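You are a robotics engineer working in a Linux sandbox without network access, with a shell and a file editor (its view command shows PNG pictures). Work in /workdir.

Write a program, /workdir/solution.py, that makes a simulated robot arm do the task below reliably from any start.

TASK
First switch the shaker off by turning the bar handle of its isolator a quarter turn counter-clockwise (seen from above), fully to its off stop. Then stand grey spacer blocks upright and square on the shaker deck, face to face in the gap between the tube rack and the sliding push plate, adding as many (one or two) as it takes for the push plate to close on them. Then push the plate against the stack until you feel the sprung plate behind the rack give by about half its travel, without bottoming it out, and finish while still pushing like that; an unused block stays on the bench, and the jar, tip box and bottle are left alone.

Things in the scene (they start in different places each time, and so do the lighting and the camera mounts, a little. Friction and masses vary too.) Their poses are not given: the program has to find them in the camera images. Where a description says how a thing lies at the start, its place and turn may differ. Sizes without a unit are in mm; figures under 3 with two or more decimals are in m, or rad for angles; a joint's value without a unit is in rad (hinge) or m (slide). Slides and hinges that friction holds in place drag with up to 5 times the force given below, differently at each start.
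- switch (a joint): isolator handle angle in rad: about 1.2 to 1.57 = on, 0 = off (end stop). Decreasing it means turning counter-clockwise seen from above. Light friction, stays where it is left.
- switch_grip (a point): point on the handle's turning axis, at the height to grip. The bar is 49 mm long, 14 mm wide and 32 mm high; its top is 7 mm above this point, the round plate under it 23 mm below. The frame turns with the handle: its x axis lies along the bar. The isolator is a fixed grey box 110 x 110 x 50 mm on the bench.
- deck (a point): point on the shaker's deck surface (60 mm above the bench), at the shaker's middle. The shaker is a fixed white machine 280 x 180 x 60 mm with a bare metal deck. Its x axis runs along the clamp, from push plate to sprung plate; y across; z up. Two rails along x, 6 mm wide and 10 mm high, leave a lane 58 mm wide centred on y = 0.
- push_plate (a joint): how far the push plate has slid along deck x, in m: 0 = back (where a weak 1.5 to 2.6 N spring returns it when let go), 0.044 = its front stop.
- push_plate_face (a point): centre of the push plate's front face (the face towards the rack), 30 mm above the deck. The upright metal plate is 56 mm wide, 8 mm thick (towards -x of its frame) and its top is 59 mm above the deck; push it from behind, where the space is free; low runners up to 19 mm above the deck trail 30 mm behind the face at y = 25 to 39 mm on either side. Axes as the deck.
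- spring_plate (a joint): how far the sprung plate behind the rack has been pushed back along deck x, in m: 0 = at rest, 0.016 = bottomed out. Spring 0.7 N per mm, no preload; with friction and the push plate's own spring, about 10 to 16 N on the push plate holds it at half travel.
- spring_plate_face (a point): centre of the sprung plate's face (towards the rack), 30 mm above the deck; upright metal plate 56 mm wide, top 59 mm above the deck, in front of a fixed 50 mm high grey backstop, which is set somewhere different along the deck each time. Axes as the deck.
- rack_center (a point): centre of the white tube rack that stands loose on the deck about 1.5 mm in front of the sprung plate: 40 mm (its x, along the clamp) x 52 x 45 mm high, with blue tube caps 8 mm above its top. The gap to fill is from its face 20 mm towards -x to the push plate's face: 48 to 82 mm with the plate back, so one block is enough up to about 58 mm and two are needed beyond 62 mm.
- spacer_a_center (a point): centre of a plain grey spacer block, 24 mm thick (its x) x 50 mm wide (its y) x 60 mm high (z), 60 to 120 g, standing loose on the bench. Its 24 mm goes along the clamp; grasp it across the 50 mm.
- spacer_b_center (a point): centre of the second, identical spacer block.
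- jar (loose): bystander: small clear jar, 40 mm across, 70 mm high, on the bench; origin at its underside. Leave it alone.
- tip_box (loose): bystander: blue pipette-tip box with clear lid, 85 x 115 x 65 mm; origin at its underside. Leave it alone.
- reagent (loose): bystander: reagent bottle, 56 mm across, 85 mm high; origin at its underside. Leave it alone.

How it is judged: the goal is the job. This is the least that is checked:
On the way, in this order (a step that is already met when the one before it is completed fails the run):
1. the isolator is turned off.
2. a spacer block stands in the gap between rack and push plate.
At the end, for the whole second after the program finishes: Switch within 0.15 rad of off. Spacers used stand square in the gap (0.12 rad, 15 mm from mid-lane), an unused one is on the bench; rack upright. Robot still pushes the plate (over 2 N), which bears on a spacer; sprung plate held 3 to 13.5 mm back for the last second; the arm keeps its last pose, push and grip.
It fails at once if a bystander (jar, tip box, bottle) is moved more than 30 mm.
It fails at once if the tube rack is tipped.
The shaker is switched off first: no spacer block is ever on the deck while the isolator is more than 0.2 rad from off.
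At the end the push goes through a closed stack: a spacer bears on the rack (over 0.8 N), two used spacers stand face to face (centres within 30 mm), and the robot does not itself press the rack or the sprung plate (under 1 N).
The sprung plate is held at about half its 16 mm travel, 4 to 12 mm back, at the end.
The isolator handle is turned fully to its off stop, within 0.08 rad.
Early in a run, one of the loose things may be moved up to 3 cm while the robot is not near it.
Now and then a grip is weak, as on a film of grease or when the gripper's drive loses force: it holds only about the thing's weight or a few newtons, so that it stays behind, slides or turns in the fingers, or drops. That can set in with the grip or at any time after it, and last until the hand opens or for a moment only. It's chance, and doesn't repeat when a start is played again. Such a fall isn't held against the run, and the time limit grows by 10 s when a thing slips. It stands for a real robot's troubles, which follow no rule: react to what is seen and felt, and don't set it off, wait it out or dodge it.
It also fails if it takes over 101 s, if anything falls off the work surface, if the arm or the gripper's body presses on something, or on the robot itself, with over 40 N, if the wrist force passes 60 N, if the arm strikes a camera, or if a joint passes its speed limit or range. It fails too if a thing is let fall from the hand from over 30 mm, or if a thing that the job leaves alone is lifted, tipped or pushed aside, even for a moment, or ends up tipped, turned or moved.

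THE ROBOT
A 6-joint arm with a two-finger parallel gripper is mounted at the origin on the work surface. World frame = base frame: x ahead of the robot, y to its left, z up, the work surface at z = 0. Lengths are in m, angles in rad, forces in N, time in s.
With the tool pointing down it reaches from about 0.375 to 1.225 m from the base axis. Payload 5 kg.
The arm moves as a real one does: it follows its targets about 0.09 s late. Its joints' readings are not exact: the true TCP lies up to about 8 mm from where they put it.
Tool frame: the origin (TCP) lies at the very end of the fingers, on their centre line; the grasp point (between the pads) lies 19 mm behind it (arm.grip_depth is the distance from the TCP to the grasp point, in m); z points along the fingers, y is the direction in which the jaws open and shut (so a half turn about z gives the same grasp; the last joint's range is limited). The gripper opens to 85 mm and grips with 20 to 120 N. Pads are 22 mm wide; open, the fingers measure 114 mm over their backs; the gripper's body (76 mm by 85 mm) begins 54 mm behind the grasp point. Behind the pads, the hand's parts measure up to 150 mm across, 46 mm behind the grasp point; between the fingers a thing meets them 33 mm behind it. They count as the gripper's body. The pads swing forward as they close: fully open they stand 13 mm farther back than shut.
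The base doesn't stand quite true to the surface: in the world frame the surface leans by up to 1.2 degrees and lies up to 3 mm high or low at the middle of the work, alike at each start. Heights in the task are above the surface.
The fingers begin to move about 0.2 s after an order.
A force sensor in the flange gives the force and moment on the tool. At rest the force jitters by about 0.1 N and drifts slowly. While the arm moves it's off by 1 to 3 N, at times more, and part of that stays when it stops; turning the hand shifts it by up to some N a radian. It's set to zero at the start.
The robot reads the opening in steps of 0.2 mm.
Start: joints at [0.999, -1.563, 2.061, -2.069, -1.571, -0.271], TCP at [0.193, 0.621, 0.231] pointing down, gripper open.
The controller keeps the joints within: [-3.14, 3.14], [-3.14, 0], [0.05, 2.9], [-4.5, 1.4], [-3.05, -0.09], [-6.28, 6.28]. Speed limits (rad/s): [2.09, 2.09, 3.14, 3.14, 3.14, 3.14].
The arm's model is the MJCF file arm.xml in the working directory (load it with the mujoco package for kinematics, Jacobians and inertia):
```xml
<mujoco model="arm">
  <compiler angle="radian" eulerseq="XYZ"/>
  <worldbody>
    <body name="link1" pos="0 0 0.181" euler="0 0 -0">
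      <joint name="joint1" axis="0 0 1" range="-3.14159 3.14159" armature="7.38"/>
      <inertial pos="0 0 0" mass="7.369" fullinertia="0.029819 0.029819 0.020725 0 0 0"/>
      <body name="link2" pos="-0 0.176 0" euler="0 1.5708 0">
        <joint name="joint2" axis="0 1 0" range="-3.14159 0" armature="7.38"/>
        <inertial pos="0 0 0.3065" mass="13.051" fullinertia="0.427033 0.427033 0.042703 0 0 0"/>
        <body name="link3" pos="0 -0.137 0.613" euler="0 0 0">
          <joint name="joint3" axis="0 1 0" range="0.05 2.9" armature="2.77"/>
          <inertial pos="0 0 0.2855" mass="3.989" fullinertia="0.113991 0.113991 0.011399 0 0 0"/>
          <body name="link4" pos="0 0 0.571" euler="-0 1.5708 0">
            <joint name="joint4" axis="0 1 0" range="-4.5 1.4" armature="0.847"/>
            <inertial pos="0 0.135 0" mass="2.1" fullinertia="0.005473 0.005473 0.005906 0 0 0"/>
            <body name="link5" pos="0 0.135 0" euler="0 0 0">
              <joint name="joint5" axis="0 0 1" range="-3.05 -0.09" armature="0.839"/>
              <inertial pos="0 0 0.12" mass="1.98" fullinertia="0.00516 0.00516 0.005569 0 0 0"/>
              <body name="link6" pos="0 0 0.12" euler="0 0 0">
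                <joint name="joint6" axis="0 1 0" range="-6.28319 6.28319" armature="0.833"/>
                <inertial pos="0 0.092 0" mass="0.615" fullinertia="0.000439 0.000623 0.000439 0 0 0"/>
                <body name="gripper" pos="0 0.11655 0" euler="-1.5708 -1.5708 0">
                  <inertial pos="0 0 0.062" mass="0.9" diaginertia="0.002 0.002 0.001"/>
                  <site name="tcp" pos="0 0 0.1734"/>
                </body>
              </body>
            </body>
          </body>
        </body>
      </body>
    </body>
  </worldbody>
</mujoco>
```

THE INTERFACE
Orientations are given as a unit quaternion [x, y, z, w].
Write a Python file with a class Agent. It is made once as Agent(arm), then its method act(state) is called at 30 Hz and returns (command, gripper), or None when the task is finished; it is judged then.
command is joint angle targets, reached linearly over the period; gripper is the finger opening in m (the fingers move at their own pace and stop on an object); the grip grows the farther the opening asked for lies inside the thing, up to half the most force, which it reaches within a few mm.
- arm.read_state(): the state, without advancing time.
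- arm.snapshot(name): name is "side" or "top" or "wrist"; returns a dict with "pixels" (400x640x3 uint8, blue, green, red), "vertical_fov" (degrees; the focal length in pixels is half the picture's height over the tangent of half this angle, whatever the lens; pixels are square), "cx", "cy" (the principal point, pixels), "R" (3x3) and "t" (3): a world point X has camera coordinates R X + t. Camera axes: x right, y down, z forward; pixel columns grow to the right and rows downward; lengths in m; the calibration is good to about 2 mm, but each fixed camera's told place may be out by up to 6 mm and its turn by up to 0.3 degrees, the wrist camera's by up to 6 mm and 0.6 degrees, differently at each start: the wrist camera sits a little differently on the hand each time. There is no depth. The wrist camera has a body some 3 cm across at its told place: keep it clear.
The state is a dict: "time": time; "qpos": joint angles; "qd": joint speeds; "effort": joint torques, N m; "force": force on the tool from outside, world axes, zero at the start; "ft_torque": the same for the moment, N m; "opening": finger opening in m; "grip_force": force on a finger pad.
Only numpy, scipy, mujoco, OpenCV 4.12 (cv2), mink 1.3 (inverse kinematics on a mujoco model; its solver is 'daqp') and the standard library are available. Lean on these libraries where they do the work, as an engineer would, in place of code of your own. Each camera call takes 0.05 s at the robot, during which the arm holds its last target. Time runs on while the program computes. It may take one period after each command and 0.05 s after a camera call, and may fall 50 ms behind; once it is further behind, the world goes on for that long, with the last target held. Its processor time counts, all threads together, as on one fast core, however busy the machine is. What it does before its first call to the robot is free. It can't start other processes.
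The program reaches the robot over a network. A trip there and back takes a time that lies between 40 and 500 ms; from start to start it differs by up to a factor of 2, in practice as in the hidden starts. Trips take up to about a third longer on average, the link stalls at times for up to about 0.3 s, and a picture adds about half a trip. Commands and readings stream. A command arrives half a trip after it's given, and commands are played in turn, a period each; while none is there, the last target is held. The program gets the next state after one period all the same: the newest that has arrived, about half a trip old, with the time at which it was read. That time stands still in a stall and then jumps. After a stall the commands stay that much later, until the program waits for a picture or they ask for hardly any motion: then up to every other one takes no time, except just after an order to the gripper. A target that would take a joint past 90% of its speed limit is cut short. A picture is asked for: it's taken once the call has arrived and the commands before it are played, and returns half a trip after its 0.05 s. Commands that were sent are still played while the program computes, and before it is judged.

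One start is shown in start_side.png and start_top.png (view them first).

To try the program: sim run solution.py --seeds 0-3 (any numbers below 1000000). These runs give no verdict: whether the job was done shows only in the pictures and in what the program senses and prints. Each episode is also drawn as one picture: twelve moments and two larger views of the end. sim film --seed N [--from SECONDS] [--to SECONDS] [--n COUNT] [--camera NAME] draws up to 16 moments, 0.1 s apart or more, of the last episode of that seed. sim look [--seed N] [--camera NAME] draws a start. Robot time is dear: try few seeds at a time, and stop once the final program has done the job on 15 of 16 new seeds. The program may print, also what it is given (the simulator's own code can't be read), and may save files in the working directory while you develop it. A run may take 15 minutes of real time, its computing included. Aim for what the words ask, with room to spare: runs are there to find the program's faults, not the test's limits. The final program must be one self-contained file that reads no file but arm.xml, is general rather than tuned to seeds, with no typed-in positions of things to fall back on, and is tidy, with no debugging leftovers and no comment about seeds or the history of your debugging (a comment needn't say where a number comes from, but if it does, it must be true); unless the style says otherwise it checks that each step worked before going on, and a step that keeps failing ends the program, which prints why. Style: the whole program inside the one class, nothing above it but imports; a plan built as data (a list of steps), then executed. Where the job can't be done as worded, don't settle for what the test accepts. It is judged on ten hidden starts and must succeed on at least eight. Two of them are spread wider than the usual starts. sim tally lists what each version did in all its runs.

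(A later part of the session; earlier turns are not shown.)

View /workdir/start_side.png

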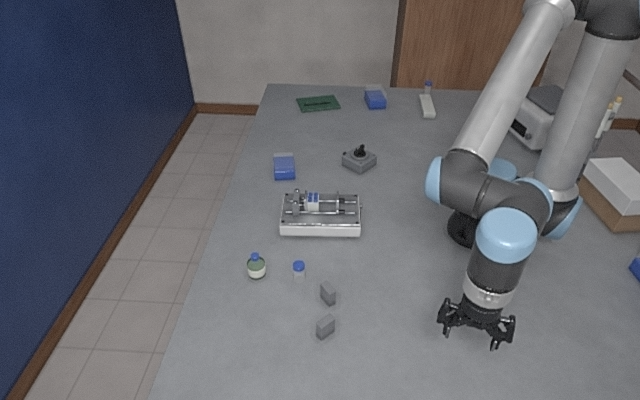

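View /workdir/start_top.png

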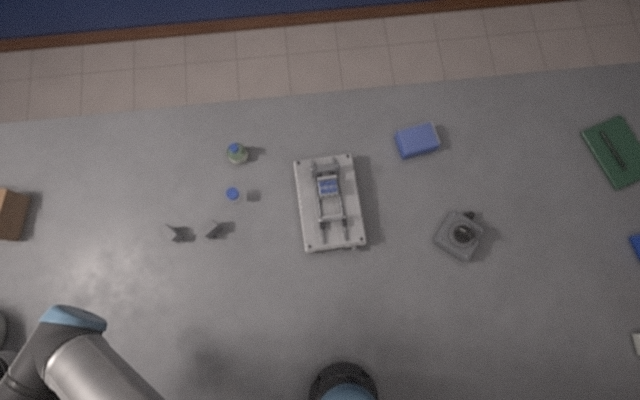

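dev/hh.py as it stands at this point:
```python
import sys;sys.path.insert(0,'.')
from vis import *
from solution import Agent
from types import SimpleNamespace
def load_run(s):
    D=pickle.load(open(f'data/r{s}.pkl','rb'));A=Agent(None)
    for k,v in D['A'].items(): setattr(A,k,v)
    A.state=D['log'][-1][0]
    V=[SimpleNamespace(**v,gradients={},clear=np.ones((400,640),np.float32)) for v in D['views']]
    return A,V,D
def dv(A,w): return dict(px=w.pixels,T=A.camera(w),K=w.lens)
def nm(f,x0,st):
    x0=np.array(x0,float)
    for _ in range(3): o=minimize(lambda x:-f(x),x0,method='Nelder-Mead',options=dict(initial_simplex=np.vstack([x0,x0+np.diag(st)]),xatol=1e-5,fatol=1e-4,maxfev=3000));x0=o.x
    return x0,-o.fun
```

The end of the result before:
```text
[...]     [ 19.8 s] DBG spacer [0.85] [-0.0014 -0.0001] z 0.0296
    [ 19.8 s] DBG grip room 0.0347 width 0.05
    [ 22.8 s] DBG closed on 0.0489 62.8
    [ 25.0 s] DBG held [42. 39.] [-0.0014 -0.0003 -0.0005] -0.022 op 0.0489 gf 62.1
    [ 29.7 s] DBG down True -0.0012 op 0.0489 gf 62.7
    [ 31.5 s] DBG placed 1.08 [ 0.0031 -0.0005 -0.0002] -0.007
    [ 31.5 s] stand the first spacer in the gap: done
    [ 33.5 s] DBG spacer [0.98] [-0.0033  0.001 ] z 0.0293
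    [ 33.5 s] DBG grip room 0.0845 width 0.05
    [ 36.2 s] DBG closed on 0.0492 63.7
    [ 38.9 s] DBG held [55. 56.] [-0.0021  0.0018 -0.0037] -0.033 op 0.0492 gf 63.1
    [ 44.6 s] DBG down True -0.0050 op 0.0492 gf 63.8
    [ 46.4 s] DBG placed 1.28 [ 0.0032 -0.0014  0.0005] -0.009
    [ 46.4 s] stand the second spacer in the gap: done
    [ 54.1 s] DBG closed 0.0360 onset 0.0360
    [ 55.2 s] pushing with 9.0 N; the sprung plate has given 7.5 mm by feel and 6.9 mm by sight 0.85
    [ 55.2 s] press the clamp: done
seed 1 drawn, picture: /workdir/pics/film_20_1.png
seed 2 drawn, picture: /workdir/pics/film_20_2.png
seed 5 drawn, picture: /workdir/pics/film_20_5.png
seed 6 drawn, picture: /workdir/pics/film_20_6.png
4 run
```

```bash
cd /workdir; ls data; wc -l solution.py; cat > dev/t10.py <<'E'
from hh import *
for shrink in (.0005,.001,.0015):
  out=[]
  for s in (1,2,3,4,5,6):
    A,V,D=load_run(s);ts=np.array([l[0]['time'] for l in D['log']])
    for w in V:
        if w.name!='wrist': continue
        st=D['log'][np.searchsorted(ts,w.time)][0]
        if abs(st['opening']-.05)<.002 and st['grip_force']>50:
            held=A.frame(z=-.002);E=A.box(A.SPACER-shrink)
            p,q=A.fit([w],E,w.hand@held,xy=(.003,.0005),z=.004,tilt=(0,.03),samples=600,coarse=0)
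            c=A.relative(w.hand@held,p);out.append([*c[:3,3]*1e3,c[0,2]*100,q])
  out=np.array(out);print(shrink,'\n',out.round(1).T,'\n',out.mean(0),out.std(0))
E
OMP_NUM_THREADS=1 python dev/t10.py
```

View /workdir/pics/film_20_6.png

```text
full0.pkl
gt.pkl
r0.pkl
r1.pkl
r2.pkl
r3.pkl
r4.pkl
r5.pkl
r6.pkl
s1.pkl
s2.pkl
s3.pkl
s4.pkl
s5.pkl
s6.pkl
s7.pkl
s8.pkl
1058 solution.py
0.0005 
 [[-3.5 -1.5 -1.7  0.5  0.5 -2.1  0.2 -1.4  0.1]
 [-0.   0.8 -0.4  0.  -0.3 -0.1  0.1 -0.2 -0.1]
 [-3.9 -1.7 -1.5  3.   1.9 -1.6 -1.6 -0.5  1.9]
 [-0.6 -2.5 -1.1  2.7 -0.9 -1.5  1.1 -2.2 -1.9]
 [ 1.   1.   0.9  0.9  0.9  0.9  1.   1.   1. ]] 
 [-0.9925 -0.0375 -0.4339 -0.7647  0.9663] [1.3167 0.3225 2.1179 1.5743 0.0536]
0.001 
 [[-2.5 -0.8 -0.9  1.1  1.6 -2.4  0.9 -0.6  1.5]
 [-0.3  0.6  0.8 -0.1 -0.6  0.7 -0.1 -0.3 -0.3]
 [-1.9 -0.5  0.2  4.   2.8 -3.4  0.1  0.8  3.2]
 [-0.4 -2.7 -0.9  2.5  1.3 -2.   0.8 -2.3  0.6]
 [ 1.   1.   0.9  0.9  0.9  1.   1.   1.   1.1]] 
 [-0.236   0.0418  0.5879 -0.3426  0.9886] [1.5065 0.4797 2.2731 1.6926 0.0542]
0.0015 
 [[-1.6  0.2 -0.3 -0.3  0.5 -1.6 -0.2 -1.   2.3]
 [ 0.7  0.2  0.6  0.6  0.7  0.4  0.8  0.6 -0.5]
 [-0.2  1.1  1.6 -0.3  0.7 -1.5 -2.1 -0.9  4.8]
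 [-0.6 -2.7 -0.4  1.1 -1.9 -2.2 -2.2 -2.8  0.5]
 [ 1.   1.   0.9  0.9  1.   1.   1.1  1.1  1.1]] 
 [-0.2174  0.4622  0.3581 -1.2484  1.0108] [1.1385 0.3853 1.9532 1.3514 0.0781]
```

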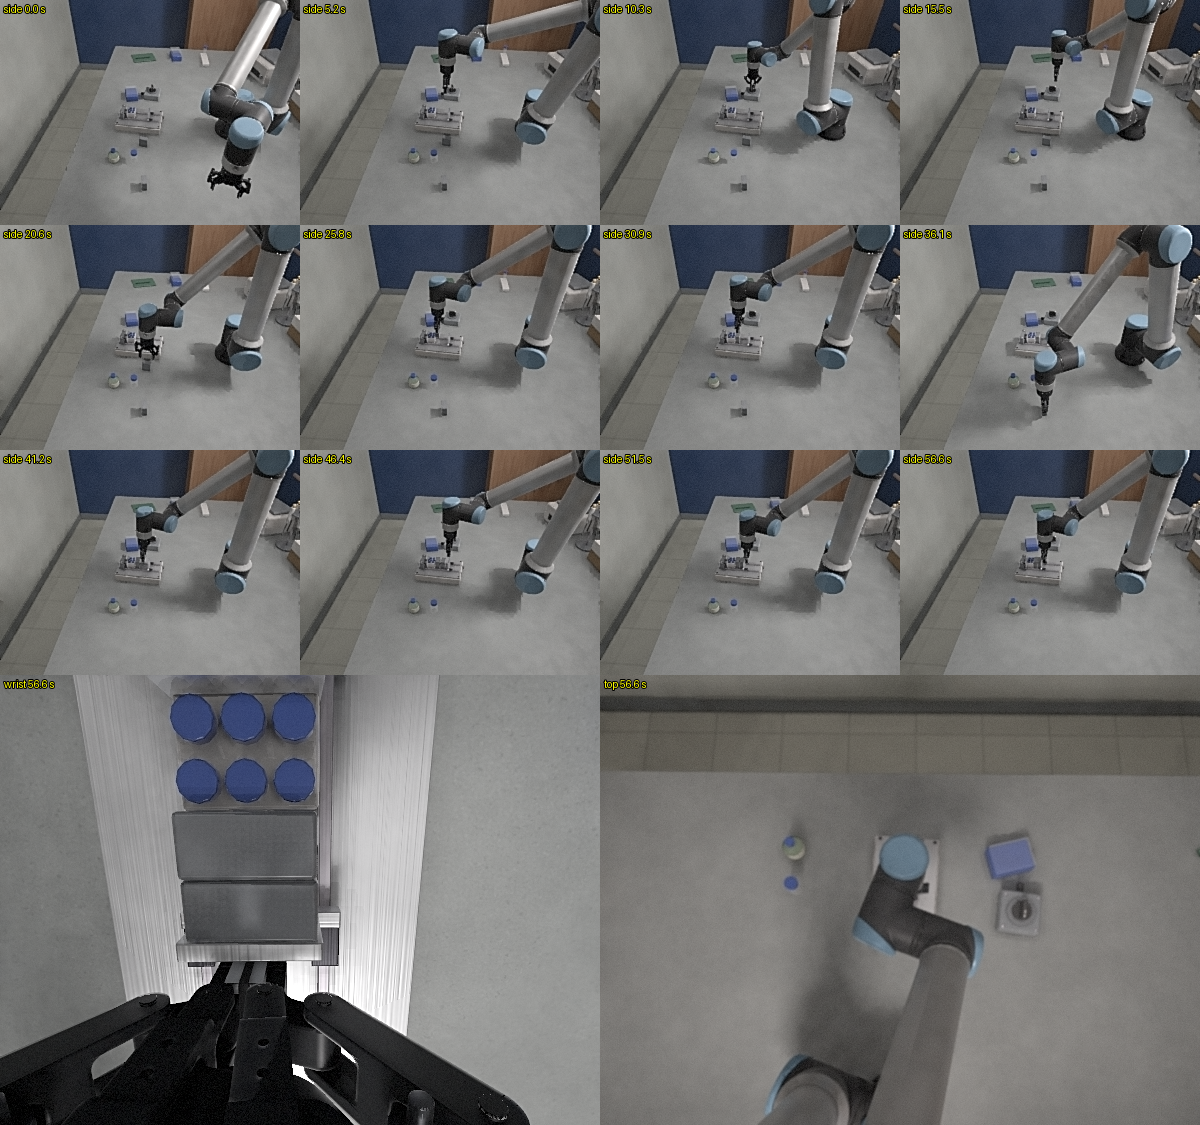

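```bash
cd /workdir; sed -n 1,480p solution.py
```

```bash
cd /workdir; sed -n 480,830p solution.py
```

```text
import itertools
from types import SimpleNamespace

import cv2
import mink
import mujoco
import numpy as np
from scipy.ndimage import median_filter
from scipy.optimize import least_squares
from scipy.spatial.transform import Rotation


class Agent:
    """Switches the shaker off, fills its clamp with spacers and presses the clamp half home.

    The plan is a list of steps. A step is a generator that yields once per control
    period, checks its own result and raises Fault if that is not right.

    Poses are 4x4 matrices. The hand frame has its origin at the TCP, z back along the
    fingers (up, when they point down), y along the jaws and x towards the wrist camera.
    Things are found by fitting models of their edges to the pictures.
    """

    class Fault(Exception):
        """A step did not do what it should."""

    HP = 3.0
    G0 = 0.008
    CB = 2.0
    RATE = 30
    JOINT_SPEED = 0.75 * np.array([2.09, 2.09, 3.14, 3.14, 3.14, 3.14])
    REACH = (0.36, 1.0)
    OPEN = 0.085
    TRAVEL_HEIGHT = 0.155           # of the empty hand above the bench
    CARRY_HEIGHT = 0.172            # of a carried spacer's centre
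    FINGER_PLAY = 0.014             # by which the fingers open wider than a spacer

    SPACER = np.array([0.024, 0.050, 0.060])
    GRIP_DEPTH = 0.028              # of the TCP under a spacer's top
    DECK_HEIGHT = 0.060
    RAIL_HEIGHT = 0.010
    DECK_SIZE = np.array([0.280, 0.180])
    SCREWS = np.array([(x, y, 0.0005) for x in (-0.127, 0.127) for y in (-0.075, 0.075)])
    CAPS = np.array([(x, y, 0.053) for x in (-0.010, 0.010) for y in (-0.0172, 0, 0.0172)])
    PAD_CORNERS = np.array([(x, y, 0.0137) for x in (-0.011, 0.0103) for y in (-0.043, 0.043)])
    RACK_HALF = 0.020
    RACK_PLAY = 0.0015
    ONE_SPACER_GAP = 0.059          # widest gap that one spacer closes
    PLATE_THICKNESS = 0.008
    PLATE_TRAVEL = 0.044
    PAD_HALF = 0.011
    SPRING_RATE = 700.0
    HALF_TRAVEL = 0.008
    MOST_PUSH = 24.0
    BAR_TOP = 0.094                 # of the isolator's handle above the bench

    def __init__(self, arm):
        cv2.setNumThreads(1)
        self.arm = arm
        self.robot = mink.Configuration(mujoco.MjModel.from_xml_path("arm.xml"))
        self.tcp_task = mink.FrameTask("tcp", "site", position_cost=1.0, orientation_cost=0.3)
        self.flip = self.frame(rx=np.pi)
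        self.random = np.random.default_rng(0)
        self.make_models()

        self.state = self.joints = None
        self.opening = self.OPEN
        self.told_mount = self.mount = None     # wrist camera in the hand frame
        self.bench = np.eye(4)                  # z = 0 in this frame is the work surface
        self.deck = self.isolator = None
        self.rack_x = self.plate_x = None       # rack centre and push plate face on the deck
        self.spacers_needed = None
        self.off_yaw = None
        self.bystanders = []                    # as in obstacles()
        self.searched = None                    # middle of the stretch of bench that is known best
        self.loose = []                         # spacers outside the stack
        self.mistaken = []                      # places where a closer look showed none
        self.rests = [(0.0, self.postures[0])]  # (floor height, posture) that one may have
        self.held_width = self.last_held = None
        self.stack = []                         # spacers in the gap, from the rack back

        self.plan = [
            dict(name="survey the shaker", run=self.survey, tries=2),
            dict(name="switch the isolator off", run=self.switch_off, tries=3),
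            dict(name="stand the first spacer in the gap", run=self.add_spacer, tries=5),
            dict(name="stand the second spacer in the gap", run=self.add_spacer, tries=5,
                 needed=lambda: len(self.stack) < self.spacers_needed),
            dict(name="press the clamp", run=self.press_clamp, tries=2),
        ]
        self.runner = self.execute(self.plan)

    def act(self, state):
        self.state = state
        if self.joints is None:
            self.joints = np.array(state["qpos"])
        if self.gripping():
            self.last_held = state["qpos"]
        try:
            next(self.runner)
        except StopIteration:
            return None
        return self.joints, self.opening

    def execute(self, plan):
        for step in plan:
            if "needed" in step and not step["needed"]():
                continue
            for _ in range(step["tries"]):
                try:
                    yield from step["run"]()
                except self.Fault as fault:
                    self.report(f"{step['name']}: {fault}")
                else:
                    self.report(f"{step['name']}: done")
                    break
            else:
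                self.report(f"giving up: could not {step['name']} in {step['tries']} tries")
                return

    def report(self, text):
        print(f"[{self.state['time']:5.1f} s] {text}")

    def require(self, condition, fault):
        if not condition:
            raise self.Fault(fault)

    # ------------------------------------------------------------------ survey

    def survey(self):
        """Find the shaker and the isolator, calibrate the cameras and measure the gap."""
        yield from self.hold(1)
        top, own = self.look("top"), self.look("wrist")
        pads, quality = self.fit([own], self.pad_edges, own.hand, xy=0.008, z=0.008, yaw=0.012,
                                 samples=2500, rounds=10)
        self.require(quality > 0.6, "cannot make out the finger pads")
        pad_pixels = self.project(own, self.apply(pads, self.PAD_CORNERS))
        self.mount = np.linalg.inv(self.camera(own) @ pads)
        self.deck = self.spot_shaker(top)

        views, sightings = [], []
        for station in (self.frame(0.0, -0.055, 0.135, rz=np.pi / 2), self.frame(-0.045, 0.015, 0.210)):
            yield from self.move(self.deck @ station)
            views.append((yield from self.look_down()))
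            sightings += self.sight_landmarks(views[-1])
            self.calibrate(own, pad_pixels, sightings)
        self.bench = self.deck @ self.frame(z=-self.DECK_HEIGHT)

        places = np.arange(-0.090, -0.020, 0.0003)
        scores = self.score(views, self.plate_edges, self.deck @ self.frame(places))
        self.require(scores.max() > 0.35, "cannot make out the push plate")
        self.plate_x = places[scores.argmax()]
        gap = self.rack_x - self.RACK_HALF - self.plate_x
        self.require(0.040 < gap < 0.090, f"a gap of {gap * 1e3:.0f} mm cannot be right")
        self.spacers_needed = 1 if gap <= self.ONE_SPACER_GAP else 2
        self.report(f"the gap is {gap * 1e3:.1f} mm and takes {self.spacers_needed} spacer(s)")
        self.isolator = self.spot_isolator(top)

    def spot_shaker(self, top):
        """Rough deck pose: the best rectangle round any blue patch, taken as the tube caps."""
        patches = np.array([p for p, _ in self.blue_patches(top, self.DECK_HEIGHT + self.CAPS[0, 2])])
        self.require(len(patches), "no tube caps in sight")
        i, yaw, rack_x = self.grid(np.arange(len(patches)), np.arange(0, 2 * np.pi, 0.06),
                                   np.arange(0.008, 0.055, 0.008))
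        poses = self.frame(*patches[i, :2].T, self.DECK_HEIGHT, rz=yaw) @ self.frame(-rack_x)
        best = poses[self.score([top], self.deck_edges[:4], poses, coarse=True, points=12).argmax()]
        deck, quality = self.fit([top], self.deck_edges, best, xy=0.008, yaw=0.05, samples=200, rounds=4)
        self.require(quality > 0.45, "no shaker in sight")
        return deck

    def sight_landmarks(self, view):
        """(view, index, pixel) for the deck's corner screws and the tube caps after them."""
        seen = []
        shifts = self.frame(*self.grid(*[np.arange(-0.022, 0.022, 0.001)] * 2))
        for i, place in enumerate(self.SCREWS):
            screw = self.best_of([view], self.screw_edges, self.deck @ self.frame(*place) @ shifts)
            screw, quality = self.fit([view], self.screw_edges, screw, xy=0.001, samples=60, rounds=3, coarse=0)
            if quality > 0.65:
                seen.append((view, i, self.project(view, screw[:3, 3])))
        self.require(len(seen) >= 2, "cannot make out the deck's screws")
        places = self.grid(np.arange(-0.01, 0.07, 0.002), np.arange(-0.02, 0.02, 0.002))
        rack = self.best_of([view], self.cap_edges, self.deck @ self.frame(*places), coarse=True)
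        rack, quality = self.fit([view], self.cap_edges, rack, xy=0.002, z=0.008, yaw=0.06, samples=200)
        self.require(quality > 0.4, "cannot make out the tube rack")
        pixels = self.project(view, self.apply(rack, self.CAPS))
        return seen + [(view, i, pixel) for i, pixel in enumerate(pixels, len(self.SCREWS))]

    def sight_rack(self, view, deck, places):
        best = self.best_of([view], self.cap_edges, deck @ self.frame(places), coarse=True)
        return self.fit([view], self.cap_edges, best, xy=0.004, z=0.001, yaw=0.05, samples=200)

    def calibrate(self, own, pad_pixels, sightings):
        """Bundle adjustment of the wrist camera's mount, the deck and the rack."""
        guess = self.deck

        def errors(x):
            self.mount, self.deck = self.told_mount @ self.frame(*x[:6]), guess @ self.frame(*x[6:12])
            self.rack_x = x[12]
            points = np.vstack([self.apply(self.deck, self.SCREWS),
                                self.apply(self.deck @ self.frame(x[12], x[13], rz=x[14]), self.CAPS)])
            pads = self.project(own, self.apply(own.hand, self.PAD_CORNERS)) - pad_pixels
            marks = [(self.project(view, points[i]) - pixel) * (1 if i < len(self.SCREWS) else 0.4)
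                     for view, i, pixel in sightings]
            priors = x[:3] / 0.013, x[3:6] / 0.02, x[9:11] / 0.1, x[13:14] / 0.01
            return np.concatenate([*marks, 0.5 * pads.ravel(), *priors])

        best = least_squares(errors, np.zeros(15), loss="soft_l1", f_scale=0.5, x_scale=0.01, ftol=1e-4)
        self.require(np.percentile(np.abs(errors(best.x)), 90) < 0.7, "the views of the deck disagree")

    def spot_isolator(self, top):
        """Rough isolator pose: the best match to its lid round any dark spot."""
        grey = cv2.log(top.pixels.astype(np.float32).mean(2) + 20)
        dark = cv2.GaussianBlur(grey, (0, 0), 14) - cv2.GaussianBlur(grey, (0, 0), 4)
        rows, cols = np.nonzero((dark == cv2.dilate(dark, np.ones((15, 15)))) & (dark > 0.04))
        order = np.argsort(-dark[rows, cols])
        spots = self.back_project(top, np.c_[cols, rows][order], 0.07)
        spots = spots[self.reachable(spots, 0.05) & (self.shaker_distance(spots) > 0.04)][:15]
        self.require(len(spots), "no isolator in sight")
        fits = [self.fit([top], self.lid_edges, self.on_bench(spot), xy=0.012, yaw=np.pi / 4, samples=300, rounds=5)
                for spot in spots]
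        return max(fits, key=lambda found: found[1])[0]

    # ---------------------------------------------------------------- isolator

    def switch_off(self):
        """Turn the handle counter-clockwise until the stop is felt, and see that it stays there."""
        bearing = self.bearing_of(self.isolator)
        above = self.on_bench(self.isolator[:3, 3], self.TRAVEL_HEIGHT + 0.01, bearing - 0.5)
        self.opening = self.OPEN
        yield from self.travel(above @ self.frame(-0.035, 0.01))
        first = yield from self.look_down()
        box, quality = self.fit([first], self.isolator_edges, self.isolator, xy=0.015, z=0.004,
                                yaw=np.pi / 4, samples=3000, rounds=10)
        self.require(quality > 0.35, "cannot make out the isolator")
        self.isolator = box
        handle = self.sight_handle([first])

        yaw = self.nearest(self.yaw_of(handle), bearing - 0.6, np.pi)
        hover = self.on_bench(box[:3, 3], self.BAR_TOP + 0.035, yaw)
        yield from self.move(hover @ self.frame(-0.012))
        views = [first, (yield from self.look_down())]
        self.isolator, _ = self.fit(views, self.isolator_edges, box, xy=0.002, z=0.004, yaw=0.02, rounds=10)
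        yaw = self.nearest(self.yaw_of(self.sight_handle(views)), yaw, np.pi)
        if self.off_yaw is None:    # off lies along a side of the box, about 1.4 rad on from here
            self.off_yaw = self.nearest(self.yaw_of(self.isolator), yaw + 1.385, np.pi / 2)
        off_yaw = self.nearest(self.off_yaw, yaw + 0.7, np.pi)

        def hand(angle, height=self.BAR_TOP - 0.020):
            return self.isolator @ self.frame(z=height, rz=angle - self.yaw_of(self.isolator))

        self.opening = 0.040
        yield from self.move(hand(yaw, self.BAR_TOP + 0.012), speed=0.2)
        touched = yield from self.move(hand(yaw), speed=0.06, limit=12.0)
        if not touched:
            yield from self.close_on(0.014, squeeze=0.002)
            yield from self.turn_to_stop(hand, yaw, off_yaw)
        yield from self.open_to(0.045)
        self.opening = self.OPEN
        yield from self.move(self.hand() @ self.frame(z=0.045), self.hand() @ self.frame(-0.025, 0, 0.075))
        self.require(not touched, "the fingers came down on the handle")

        view = yield from self.look_down()
        left = self.nearest(off_yaw - self.yaw_of(self.sight_handle([view])), 0.7, np.pi)
        self.report(f"the handle is {left:.3f} rad from off")
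        self.require(abs(left) < 0.05, "the handle is not at its stop")

    def sight_handle(self, views):
        poses = self.isolator @ self.frame(rz=np.arange(0, 2 * np.pi, 0.02))
        best = poses[self.score(views, self.handle_edges, poses, coarse=True).argmax()]
        handle, quality = self.fit(views, self.handle_edges, best, xy=0.0015, z=0.001, yaw=0.08, samples=200)
        self.require(quality > 0.35, "cannot make out the handle")
        return handle

    def turn_to_stop(self, hand, yaw, off_yaw):
        if off_yaw - yaw > 0.15:
            yield from self.move(hand(off_yaw - 0.08), turn_rate=1.3)
            yaw = off_yaw - 0.08
        yield from self.settle()
        drag = self.state["ft_torque"][2]
        for angle in np.arange(yaw, off_yaw + 0.10, 0.15 / self.RATE):
            if drag - self.state["ft_torque"][2] > 0.4:
                break
            self.joints = self.solve(hand(angle), self.joints)
            yield
        yield from self.settle()

    # ----------------------------------------------------------------- spacers

    def add_spacer(self):
        """Fetch a spacer and stand it in the gap, by way of the bench if it cannot be held square."""
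        if not self.loose:
            yield from self.find_spacers()
        for _ in range(3):
            spacer = yield from self.inspect(self.loose.pop(0))
            held = yield from self.pick(spacer)
            if self.is_square(held):
                held = yield from self.carry(self.next_slot(), held)
            if held is not None and not self.is_square(held):
                self.report("the spacer is not square in the hand: putting it on the bench to grip it anew")
                spot = self.free_spot(held)
                held = yield from self.carry(spot, held)
                if held is not None:
                    yield from self.set_down(spot, held)
                    self.expect_spacer(spot)
                    continue
            if held is None:
                lost = self.hand(self.last_held)
                if self.distance(lost, self.next_slot()) > 0.015:
                    stayed = self.distance(lost, spacer) < 0.015 and self.height_of(lost) < 0.1
                    self.expect_spacer(spacer if stayed else self.raised(lost, self.TRAVEL_HEIGHT))
                    raise self.Fault("the spacer slipped out of the fingers")
                self.report("the spacer slipped out of the fingers over the gap")
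            else:
                yield from self.set_down(self.next_slot(), held)
            yield from self.check_gap()
            return
        raise self.Fault("could not get a square grip on the spacer")

    def expect_spacer(self, pose):
        """Note a spacer that was let go here, or fell from here, and may now rest on any face."""
        floors = [0.0]
        if self.shaker_distance(pose[:3, 3]) < 0.06 and self.height_of(pose) > self.DECK_HEIGHT:
            floors += [self.DECK_HEIGHT, self.DECK_HEIGHT + self.RAIL_HEIGHT]
        self.rests = list(itertools.product(floors, self.postures))
        self.loose.insert(0, pose)

    def find_spacers(self):
        """Search the bench from high up, beginning on the shaker's side away from the isolator."""
        bearing, radius = self.bearing_of(self.deck), np.hypot(*self.deck[:2, 3])
        away = np.sign(bearing - self.bearing_of(self.isolator))
        self.opening = self.OPEN
        for angle in bearing + away * np.array([0.55, 0.0, -0.55]):
            point = np.array([radius * np.cos(angle), radius * np.sin(angle), 0])
            yield from self.travel(self.on_bench(point, 0.38, angle))
            wrist, side = (yield from self.look_down()), self.look("side")
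            self.note_bystanders(wrist)
            if self.searched is None:
                self.searched = self.on_bench(point)
            found = self.spot_spacers(wrist)
            for pose, quality in self.spot_spacers(side):
                same = [entry for entry in found if self.distance(entry[0], pose) < 0.04]
                if same:
                    same[0][1] += quality
                else:
                    found.append([pose, quality - 0.2])
            self.report(f"DBG found {[(p[:2, 3].round(3).tolist(), round(float(q), 2)) for p, q in found]}")
            found = [pose for pose, quality in sorted(found, key=lambda entry: -entry[1])
                     if quality > 0.6 and all(self.distance(pose, wrong) > 0.03 for wrong in self.mistaken)]
            if found:
                self.loose = found[:2 - len(self.stack)]
                self.loose = sorted(self.loose, key=lambda pose: -min(self.choose_grip(pose).room, 0.015))
                return
        raise self.Fault("no spacer in sight")

    def note_bystanders(self, view):
        """The bottle, the jar and the tip box are told apart by the width of their blue tops."""
        for point, width in self.blue_patches(view, 0.075):
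            if self.shaker_distance(point) > 0.015:
                self.report(f"DBG blue {point.round(3)} {width:.3f}")
                radius, top = (0.028, 0.085) if width < 0.034 else (0.021, 0.070) if width < 0.06 else (0.07, 0.065)
                pose = self.on_bench(point)
                self.bystanders = [old for old in self.bystanders if self.distance(old[0], pose) > 0.035]
                self.bystanders.append((pose, (0, 0), radius, top))

    def inspect(self, guess):
        """Hover over a spacer and measure its pose."""
        self.opening = self.OPEN
        for _ in range(3):
            yaw = self.nearest(self.yaw_of(self.upright_twin(guess)), self.yaw_of(self.deck) + 0.2, np.pi)
            height = self.height_of(guess) + 0.095
            if self.shaker_distance(guess[:3, 3]) < 0.03:
                height = max(height, self.TRAVEL_HEIGHT)
            centred = self.on_bench(guess[:3, 3], height, yaw)
            yield from self.travel(centred @ self.frame(-0.02 if height < 0.2 else -0.05))
            view = yield from self.look_down()
            found = [entry for entry in self.spot_spacers(view, guess, radius=0.07 if height < 0.2 else 0.22)
                     if entry[1] > 0.55]
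            if not found:
                self.mistaken.append(guess)
                raise self.Fault("no spacer where one was expected")
            fresh = [entry for entry in found if all(self.distance(entry[0], other) > 0.03 for other in self.loose)]
            guess = (fresh or found)[0][0]
            self.report(f"DBG spacer {[round(float(q), 2) for _, q in found]} {np.round(self.relative(centred, guess)[:2, 3], 4)} z {self.height_of(guess):.4f}")
            if self.distance(guess, centred) < 0.02 and height - self.height_of(guess) < 0.15:
                break
        self.loose = [other for other in self.loose if self.distance(other, guess) > 0.03]
        return guess

    def upright_twin(self, spacer):
        """Upright pose at a spacer's centre, with y along its width, or its thickness if that is more level."""
        axes = self.relative(self.bench, spacer)[:3, :2]
        across = axes[:, 1] if abs(axes[2, 1]) < 0.7 else axes[:, 0]
        yaw = np.arctan2(-across[0], across[1]) + self.yaw_of(self.bench)
        return self.on_bench(spacer[:3, 3], self.height_of(spacer), yaw)

    def half_sizes(self, spacer):
        """Half the extent of a spacer along the axes of its upright twin."""
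        return np.abs(self.relative(self.upright_twin(spacer), spacer)[:3, :3]) @ self.SPACER / 2

    def choose_grip(self, spacer):
        """The most useful grip on a spacer that has room for the hand, or else the roomiest."""
        twin, half = self.upright_twin(spacer), self.half_sizes(spacer)
        if abs(self.relative(twin, spacer)[2, 2]) > 0.7:
            ways = [(turn, 0.0, 0.0, depth) for turn in (0, np.pi / 2) for depth in (self.GRIP_DEPTH, 0.019)]
        else:   # lying: a hand that leans over one end can turn it upright
            ways = [(0, lean, 0.004 * np.sign(lean), min(2 * half[2] - 0.011, 0.025)) for lean in (-0.75, 0.75)]
            ways.append((0, 0.0, 0.0, min(2 * half[2] - 0.008, 0.025)))
        others = [other for other in self.loose if other is not spacer]
        grips = []
        for turn, lean, along, depth in ways:
            yaw = self.yaw_of(twin) + turn
            turn += self.nearest(yaw, self.yaw_of(self.deck) + 0.2, np.pi) - yaw
            hand = twin @ self.frame(rz=turn) @ self.frame(along, 0, half[2] - depth, ry=lean)
            width = self.SPACER[np.abs(self.relative(hand, spacer)[1, :3]).argmax()]
            room = self.clearance(hand[None], width + self.FINGER_PLAY, others)[0]
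            grips.append(SimpleNamespace(hand=hand, width=width, room=room))
        return next((grip for grip in grips if grip.room > 0.003), max(grips, key=lambda grip: grip.room))

    def pick(self, spacer):
        """Grip a spacer; returns its pose in the hand."""
        grip = self.choose_grip(spacer)
        self.report(f"DBG grip room {grip.room:.4f} width {grip.width}")
        self.require(grip.room > -0.002, "no room for the hand round this spacer")
        self.opening = grip.width + self.FINGER_PLAY
        over = self.raised(grip.hand, self.height_of(spacer) + 0.05)
        if self.relative(self.hand(), grip.hand)[0, 0] < 0.9:
            yield from self.move(self.raised(grip.hand, self.TRAVEL_HEIGHT + 0.02))
        yield from self.move(over, speed=0.3)
        blocked = yield from self.move(grip.hand, speed=0.07, limit=10.0)
        if blocked or not (yield from self.close_on(grip.width, squeeze=0.008)):
            yield from self.let_go(grip.width)
            self.loose.insert(0, spacer)
            raise self.Fault("could not grip the spacer")
        self.held_width = grip.width
        twins = self.relative(grip.hand, spacer) @ self.symmetries
        return twins[(2 * twins[:, 2, 2] + twins[:, 1, 1]).argmax()]

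    def is_square(self, held):
        return held[1, 1] > 0.9 and held[2, 2] > np.cos(0.12)

    def carry(self, place, held):
        """Bring the held spacer over a place; returns its pose in the hand as seen there, or None if lost."""
        goal = place @ np.linalg.inv(held)
        height = self.height_of(goal) - self.height_of(place) + self.CARRY_HEIGHT
        yield from self.move(self.raised(self.hand(), height), self.raised(goal, height), speed=0.5)
        if self.gripping():
            view = yield from self.look_down(mask=False)
        if self.gripping():
            return self.sight_held(view, held)
        self.held_width, self.opening = None, self.OPEN
        return None

    def sight_held(self, view, held):
        """Pose of the spacer in the hand, in which it may have slid down or turned about the jaws' axis."""
        x, z, turn = self.grid(np.arange(-0.006, 0.007, 0.002), np.arange(-0.030, 0.006, 0.0015),
                               np.arange(-1.0, 1.01, 0.04))
        pad = self.frame(z=0.015)
        poses = view.hand @ pad @ self.frame(x, 0, z, ry=turn) @ np.linalg.inv(pad) @ held
        guesses = view.hand @ held, self.best_of([view], self.spacer_edges, poses, summed=True)
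        kept, slid = [self.fit([view], self.spacer_edges, guess, xy=0.0015, z=0.003, tilt=0.03, samples=200,
                               coarse=0)[0] for guess in guesses]
        evidence = self.score([view], self.spacer_edges, np.array([kept, slid]), summed=True)
        seen = self.relative(view.hand, slid if evidence[1] > 1.15 * evidence[0] else kept)
        change = self.relative(held, seen)
        self.report(f"DBG held {evidence.round()} {change[:3, 3].round(4)} {change[0, 2]:.3f} op {self.state['opening']:.4f} gf {self.state['grip_force']:.1f}")
        if np.linalg.norm(change[:3, 3]) < 0.005 and change[2, 2] > np.cos(0.05):
            return self.frame(*(seen - held)[:3, 3] / 2) @ held     # as likely an error of sight as a slip
        return seen

    def gripping(self):
        return self.held_width is not None and abs(self.state["opening"] - self.held_width) < 0.003

    def set_down(self, place, held):
        """Lower the held spacer onto a place until it is felt to touch, and let go."""
        hand = place @ np.linalg.inv(held)
        down = self.height_of(hand)
        top = self.height_of(place) + self.half_sizes(place)[2]
        yield from self.move(self.raised(hand, self.height_of(self.hand())), speed=0.1)
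        # Should the spacer have dropped, the fingertips meet its top here, so they pass it slowly.
        stopped = yield from self.move(self.raised(hand, max(top, down + 0.004)), speed=0.12, limit=8.0)
        stopped = stopped or (yield from self.creep_down(max(top - 0.007, down + 0.004), lead=0.0018))
```

```text
        stopped = stopped or (yield from self.creep_down(max(top - 0.007, down + 0.004), lead=0.0018))
        stopped = stopped or (yield from self.move(self.raised(hand, down + 0.004), speed=0.05, limit=8.0))
        stopped = stopped or (yield from self.creep_down(down - 0.008, lead=0.0012))
        self.report(f"DBG down {stopped} {self.height_of(self.hand()) - down:.4f} op {self.state['opening']:.4f} gf {self.state['grip_force']:.1f}")
        yield from self.let_go(self.held_width)

    def let_go(self, width):
        self.held_width = None
        yield from self.open_to(width + self.FINGER_PLAY)
        yield from self.move(self.raised(self.hand(), self.height_of(self.hand()) + 0.055), speed=0.25)
        self.opening = self.OPEN

    def next_slot(self):
        """Pose of the next spacer in the gap, with the free length shared out round it."""
        front = self.rack_x - self.RACK_HALF
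        if self.stack:
            front = self.relative(self.deck, self.stack[-1])[0, 3] - self.SPACER[0] / 2
        to_come = self.spacers_needed - len(self.stack)
        room = (front - self.plate_x - to_come * self.SPACER[0]) / 2
        if to_come > 1:
            room = np.clip(room / 2, 0.003, 0.006)
        return self.deck @ self.frame(front - room - self.SPACER[0] / 2, 0, self.SPACER[2] / 2)

    def check_gap(self):
        """See that the spacer just released stands square in the lane, and add it to the stack."""
        slot = self.next_slot()
        yield from self.move(slot @ self.frame(-0.035, 0.01, 0.085))
        view = yield from self.look_down()
        places = self.grid(np.arange(-0.02, 0.02, 0.001), np.arange(-0.005, 0.0051, 0.001), 0, 0, 0,
                           np.arange(-0.15, 0.151, 0.03))
        poses = slot @ self.frame(*places)
        poses = poses[self.gap_to_things(poses[:, :3, 3]) > self.SPACER[0] / 2 - 0.004]
        spacer, quality = self.fit([view], self.spacer_top_edges, self.best_of([view], self.spacer_top_edges, poses),
                                   xy=0.001, z=0.001, yaw=0.03, samples=100, coarse=0)
        x = self.relative(self.deck, spacer)[0, 3]
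        offset = self.relative(slot, spacer)
        self.report(f"DBG placed {quality:.2f} {np.round(offset[:3, 3], 4)} {self.yaw_of(offset):.3f}")
        square = quality > 0.7 and abs(self.yaw_of(offset)) < 0.12
        last = len(self.stack) + 1 == self.spacers_needed
        if not (square and (last or x - self.plate_x > 1.5 * self.SPACER[0] + 0.005)):
            self.expect_spacer(slot)
            raise self.Fault("the spacer does not stand where it should in the gap")
        self.stack.append(spacer)
        self.rests = [(0.0, posture) for _, posture in self.rests[:len(self.postures)]]

    def free_spot(self, held):
        """A place on the bench near the hand where the held spacer can be put, upright if possible."""
        posture = np.eye(4) if held[2, 2] > 0.5 else self.frame(0, 0, 0, *Rotation.from_matrix(held[:3, :3]).as_rotvec())
        half = np.abs(posture[2, :3]) @ self.SPACER / 2
        x, y, yaw = self.grid(*[np.arange(-0.15, 0.16, 0.03)] * 2, np.arange(-1.75, 1.8, 0.35))
        spots = self.searched @ self.frame(x, y, half, rz=yaw - self.yaw_of(self.searched)) @ posture
        room = np.minimum(self.clearance(spots @ np.linalg.inv(held), self.OPEN, self.loose),
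                          self.gap_to_things(spots[:, :3, 3], self.loose) - 0.05)
        merit = (np.minimum(room, 0.03) - 0.03 * self.distance(spots, self.hand())
                 - 0.002 * np.abs(yaw - self.yaw_of(self.hand())))
        return spots[np.where(self.reachable(spots[:, :3, 3], -0.06), merit, -1).argmax()]

    def obstacles(self, spacers):
        """What stands on the bench, as (pose, half sides, corner radius, height)."""
        lane_end = self.rack_x - self.RACK_HALF
        things = [(self.deck, self.DECK_SIZE / 2, 0, self.DECK_HEIGHT),
                  (self.deck @ self.frame(self.plate_x - 0.004), (0.004, 0.028), 0, 0.119),
                  (self.deck @ self.frame(self.plate_x - 0.015), (0.015, 0.039), 0, 0.079),
                  (self.deck @ self.frame(lane_end + 0.025), (0.025, 0.028), 0, 0.119),
                  (self.deck @ self.frame(lane_end + 0.085), (0.02, 0.05), 0, 0.118),
                  (self.isolator, (0.055, 0.055), 0, self.BAR_TOP)]
        things += [(self.deck @ self.frame(0, y), (0.12, 0.003), 0, 0.070) for y in (-0.032, 0.032)]
        for spacer in self.stack + list(spacers):
            half = self.half_sizes(spacer)
            things.append((self.upright_twin(spacer), half[:2], 0, self.height_of(spacer) + half[2]))
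        return things + self.bystanders

    def gap_to_things(self, points, spacers=()):
        heights = self.apply(np.linalg.inv(self.bench), points)[..., 2]
        gaps = []
        for pose, half, radius, top in self.obstacles(spacers):
            outside = np.abs(self.apply(np.linalg.inv(pose), points)[..., :2]) - half
            beside = np.linalg.norm(np.maximum(outside, 0), axis=-1) + np.minimum(outside.max(-1), 0) - radius
            gaps.append(np.maximum(beside, heights - top))
        return np.min(gaps, axis=0)

    def clearance(self, hands, opening, spacers):
        """Least gap between the hand, taken as a set of balls, and the things round it."""
        pad = opening / 2 + 0.004
        balls = [(x, side * y, z, radius) for side in (-1, 1) for x, y, z, radius in (
            (-0.007, pad, 0.008, 0.004), (0.007, pad, 0.008, 0.004), (0, pad + 0.003, 0.022, 0.009),
            (0, pad + 0.006, 0.042, 0.013), (0, 0.055, 0.075, 0.020))]
        balls += [(0, 0, 0.110, 0.048), (0, 0, 0.170, 0.050), (0, 0, 0.290, 0.090), (*self.mount[:3, 3], 0.025)]
        balls = np.array(balls)
        centres = np.einsum("bij,nj->bni", hands[:, :3, :3], balls[:, :3]) + hands[:, None, :3, 3]
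        room = (self.gap_to_things(centres, spacers) - balls[:, 3]).min(1)
        return np.where(self.reachable(centres[:, -2], 0.02), room, -1.0)

    def spot_spacers(self, view, near=None, radius=np.inf):
        """[pose, quality] of what looks like a loose spacer, best first.

        Every straight line in the picture is tried as an edge of a spacer's upper face.
        """
        grey = cv2.log(view.pixels.astype(np.float32).mean(2) + 20)
        detail = np.clip(128 + 500 * (grey - cv2.GaussianBlur(grey, (0, 0), 4)) * view.clear, 0, 255)
        lines = cv2.createLineSegmentDetector().detect(detail.astype(np.uint8))[0]
        if lines is None:
            return []
        poses = np.concatenate([self.spacer_guesses(view, lines, *rest) for rest in self.rests])
        if near is not None:
            poses = poses[self.distance(poses, near) < radius]
        if not len(poses):
            return []
        scores = self.score([view], self.spacer_edges, poses, summed=True)
        fits = []
        while len(fits) < 4 + len(self.rests) and scores.max() > 0:
            best = poses[scores.argmax()]
            scores[np.linalg.norm(poses[:, :3, 3] - best[:3, 3], axis=1) < 0.006] = 0
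            if self.height_of(best) < self.DECK_HEIGHT or self.is_plain(view, best):
                fits.append(self.fit_resting([view], best))
        fits.sort(key=lambda entry: -self.score([view], self.spacer_edges, entry[0][None], summed=True)[0])
        found = [[pose, quality] for i, (pose, quality) in enumerate(fits)
                 if all(self.distance(pose, other) > 0.05 for other, _ in fits[:i])]
        return sorted(found, key=lambda entry: -entry[1])

    def is_plain(self, view, spacer):
        """Whether a spacer's upper face would be an even grey there, darker than the bare deck."""
        def shades(pose, half):
            x, y = self.grid(np.linspace(-1, 1, 12) * half[0], np.linspace(-1, 1, 12) * half[1])
            cols, rows = self.project(view, self.apply(pose, np.c_[x, y, 0 * x + half[2]])).astype(np.float32).T
            return cv2.remap(view.pixels, cols[None], rows[None], cv2.INTER_LINEAR)[0].mean(1)

        twin = self.upright_twin(spacer)
        face, deck = shades(twin, self.half_sizes(spacer) * (0.8, 0.8, 1)), shades(self.deck, (0.12, 0.08, 0))
        low, middle, high = np.percentile(face, (5, 50, 95))
        return high - low < 0.35 * middle and middle < 0.85 * np.percentile(deck, 75)

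    def spacer_guesses(self, view, lines, floor, posture):
        length, width, height = np.abs(posture[:3, :3] @ self.SPACER)
        ends = self.back_project(view, lines.reshape(-1, 2), floor + height)
        start, end = self.apply(np.linalg.inv(self.bench), ends).reshape(-1, 2, 3).transpose(1, 0, 2)
        middle, span = (start + end) / 2, end - start
        seen = np.linalg.norm(span, axis=1)
        on_line = self.frame(middle[:, 0], middle[:, 1], floor + height / 2, rz=np.arctan2(span[:, 1], span[:, 0]))
        poses = []
        for along, across, turn in ((length, width, 0), (width, length, np.pi / 2)):
            i, side, slide = self.grid(np.flatnonzero((seen > 0.4 * along) & (seen < 1.25 * along)),
                                       (-0.5, 0.5), np.linspace(-0.5, 0.5, 7))
            shift = self.frame(slide * np.maximum(np.abs(along - seen[i]), 0.004), side * across, rz=turn)
            poses.append(self.bench @ on_line[i] @ shift @ posture)
        poses = np.concatenate(poses)
        centres = poses[:, :3, 3]
        possible = self.reachable(centres, 0.06) & ((self.shaker_distance(centres) < 0) == (floor > 0))
        return poses[possible & (self.gap_to_things(centres) > 0.007)]

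    def fit_resting(self, views, spacer):
        """Refine the pose of a spacer that rests on one of its faces."""
        level = self.on_bench(spacer[:3, 3], self.height_of(spacer))
        posture = self.relative(level, spacer)
        pose, quality = self.fit(views, self.spacer_edges @ posture[:3, :3].T, level,
                                 xy=0.002, z=0.0005, yaw=0.06, samples=200, rounds=5, coarse=0)
        return pose @ posture, quality

    # ------------------------------------------------------------------- clamp

    def press_clamp(self):
        """Push the plate until the sprung plate is felt, and seen, to have given half its travel."""
        def hand(travel, height=0.036):
            return self.deck @ self.frame(self.plate_x - self.PLATE_THICKNESS - self.PAD_HALF + travel, 0, height)

        def travel_now():
            return self.relative(hand(0), self.hand(self.state["qpos"]))[0, 3]

        def push_now():
            return -self.state["force"] @ self.deck[:3, 0]

        closed = self.rack_x - self.RACK_HALF - self.plate_x - len(self.stack) * self.SPACER[0] + self.RACK_PLAY
        longest = self.PLATE_TRAVEL - 0.0005
        if self.height_of(self.hand()) < self.height_of(hand(0, 0.06)):
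            yield from self.move(hand(-0.008), speed=0.05)
        self.opening = 0.0
        yield from self.move(hand(-0.008, 0.085))
        yield from self.open_to(0.0)
        self.require(not (yield from self.move(hand(-0.008), speed=0.1, limit=10.0)), "no room behind the push plate")
        yield from self.settle()
        idle = yield from self.average(push_now)

        jammed = yield from self.move(hand(closed - 0.006), speed=0.025, limit=15.0)
        self.require(not jammed, "the plate jams before the stack has closed")
        felt = []
        for travel in np.arange(closed - 0.006, min(closed + 0.006, longest), 0.005 / self.RATE):
            self.require(push_now() - idle < self.MOST_PUSH, "the stack does not give")
            self.joints = self.solve(hand(travel), self.joints)
            yield
            felt.append((travel_now(), push_now()))
        for _ in self.settle():
            yield
            felt.append((travel_now(), push_now()))
        onset = self.spring_onset(*np.array(felt).T)
        self.report(f"DBG closed {closed:.4f} onset {onset:.4f}")
        self.require(abs(onset - closed) < 0.004, "the sprung plate is not felt where the stack should close")

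        travel = onset + self.HALF_TRAVEL
        for _ in range(2):
            travel = min(travel, longest)
            yield from self.move(hand(travel), speed=0.008)
            view = yield from self.look_down()
            rack, quality = self.sight_rack(view, self.deck, self.rack_x + np.arange(-0.004, 0.020, 0.001))
            given = self.relative(self.deck, rack)[0, 3] - self.rack_x - self.RACK_PLAY
            push = (yield from self.average(push_now)) - idle
            self.report(f"pushing with {push:.1f} N; the sprung plate has given {(travel - onset) * 1e3:.1f} mm "
                        f"by feel and {given * 1e3:.1f} mm by sight {quality:.2f}")
            if quality < 0.4 or abs(given - self.HALF_TRAVEL) < 0.0015 or travel >= longest > travel + given - self.HALF_TRAVEL:
                break
            travel += np.clip(self.HALF_TRAVEL - given, -0.003, 0.003)
        self.require(4.0 < push < self.MOST_PUSH, "the push is not that of a half-pressed spring")
        self.require(quality < 0.4 or abs(given - self.HALF_TRAVEL) < 0.0035, "the rack has not moved as far as felt")

    @staticmethod
    def spring_onset(travel, push):
        """Travel at which the push leaves the steady drag of the plate and spacers for good."""
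        drag = np.median(push[travel < travel.min() + 0.004])
        return travel[np.flatnonzero(median_filter(push, 7) < drag + 1.2)[-1]]

    # ------------------------------------------------------------------ motion

    def hand(self, joints=None):
        """Pose of the hand at these joint angles, by default the commanded ones."""
        self.robot.update(self.joints if joints is None else joints)
        return self.robot.get_transform_frame_to_world("tcp", "site").as_matrix() @ self.flip

    def solve(self, hand, start):
        self.robot.update(start)
        self.tcp_task.set_target(mink.SE3.from_matrix(hand @ self.flip))
        for _ in range(20):
            step = mink.solve_ik(self.robot, [self.tcp_task], 1.0, "daqp", damping=1e-8)
            self.robot.integrate_inplace(step, 1.0)
            if np.abs(step).max() < 0.004:
                return self.robot.q
        raise self.Fault("a pose is out of reach")

    def move(self, *goals, speed=0.7, turn_rate=2.2, limit=np.inf):
        """Move through the goals in straight minimum-jerk legs that overlap to round the corners.

        Stops if the force on the hand changes by more than the limit or the load is lost,
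        and returns whether it did.
        """
        marks = np.array([np.r_[pose[:3, 3], Rotation.from_matrix(pose[:3, :3]).as_euler("ZYX")]
                          for pose in (self.hand(), *goals)])
        marks[:, 3] = self.nearest(marks[:, 3], np.arctan2(marks[:, 1], marks[:, 0]), 2 * np.pi)
        legs = np.diff(marks, axis=0)
        lengths, turns = np.linalg.norm(legs[:, :3], axis=1), np.abs(legs[:, 3:]).max(1)
        times = np.max([1.875 * lengths / speed, np.sqrt(5.8 * lengths / 2.0),
                        1.875 * turns / turn_rate, np.sqrt(5.8 * turns / 9.0)], axis=0) + 0.05
        starts = np.r_[0, np.cumsum(times[:-1] - 0.4 * np.minimum(times[:-1], times[1:]))]
        duration = starts[-1] + times[-1]
        clock = np.linspace(0, duration, int(np.ceil(duration * self.RATE)) + 1)
        phase = np.clip((clock[1:, None] - starts) / times, 0, 1)
        path = [self.joints]
        for mark in marks[0] + (10 * phase ** 3 - 15 * phase ** 4 + 6 * phase ** 5) @ legs:
            pose = self.frame(*mark[:3], *Rotation.from_euler("ZYX", mark[3:]).as_rotvec())
            path.append(self.solve(pose, path[-1]))
        path = np.array(path)
        stretch = max(1.0, (np.abs(np.diff(path, axis=0)) / clock[1] / self.JOINT_SPEED).max())
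        if limit < np.inf:
            yield from self.settle()
        rest = np.array(self.state["force"])
        now, pace, carrying = 0.0, 1.0, self.gripping()
        while now < duration and pace > 0:
            if np.linalg.norm(self.state["force"] - rest) > limit:
                yield from self.back_off()
                return True
            if pace < 1 or (carrying and not self.gripping()):
                pace = max(pace - 0.2, 0)
            now += pace / (stretch * self.RATE)
            self.joints = np.array([np.interp(now, clock, angles) for angles in path.T])
            yield
        return pace < 1

    def back_off(self):
        """Return to where the arm was last read to be."""
        for self.joints in np.linspace(self.joints, self.state["qpos"], 4)[1:]:
            yield
        yield from self.settle()

    def travel(self, goal, height=TRAVEL_HEIGHT, speed=0.7):
        """Move to the goal, keeping above everything on the bench on the way."""
        here = self.hand()
        goals = [goal]
        if np.linalg.norm(goal[:2, 3] - here[:2, 3]) > 0.06:
            if self.height_of(here) < height - 0.012:
                goals.insert(0, self.raised(here, height))
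            if self.height_of(goal) < height - 0.012:
                goals.insert(-1, self.raised(goal, height))
        yield from self.move(*goals, speed=speed)

    def creep_down(self, lowest, lead):
        """Creep down to a height, never more than the lead ahead of the readings, however late they come.

        Returns whether the hand was pushed back or lost its load first.
        """
        yield from self.settle()
        rest = yield from self.average(lambda: self.state["force"][2])
        start = self.hand()
        height = self.height_of(start)
        for _ in range(6 * self.RATE):
            reached = self.height_of(self.hand(self.state["qpos"]))
            if self.state["force"][2] - rest > 2.5 or not self.gripping():
                self.joints = self.solve(self.raised(start, reached), self.joints)
                return True
            if height <= lowest:
                break
            height = min(height, max(height - lead / 4, reached - lead))
            self.joints = self.solve(self.raised(start, height), self.joints)
            yield
        return False

    def average(self, reading, periods=4):
        total = 0.0
        for _ in range(periods):
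            yield
            total += reading()
        return total / periods

    def hold(self, periods):
        for _ in range(periods):
            yield

    def settle(self):
        """Wait until the readings show the arm at rest where it was sent."""
        for _ in range(2 * self.RATE):
            if np.abs(self.state["qpos"] - self.joints).max() < 0.003 and np.abs(self.state["qd"]).max() < 0.015:
                return
            yield

    def open_to(self, opening):
        self.opening = opening
        for _ in range(2 * self.RATE):
            yield
            if abs(self.state["opening"] - opening) < 0.004:
                return

    def close_on(self, width, squeeze):
        """Close on a thing of this width; returns whether it is then felt firmly between the fingers."""
        self.opening = width - squeeze
        resting = 0
        for _ in range(2 * self.RATE):
            yield
            resting += self.state["opening"] < width + 0.002
            if resting > 5:
                break
        self.report(f"DBG closed on {self.state['opening']:.4f} {self.state['grip_force']:.1f}")
        return self.state["grip_force"] > 10 and abs(self.state["opening"] - width) < 0.003

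    # ---------------------------------------------------------------- geometry
```

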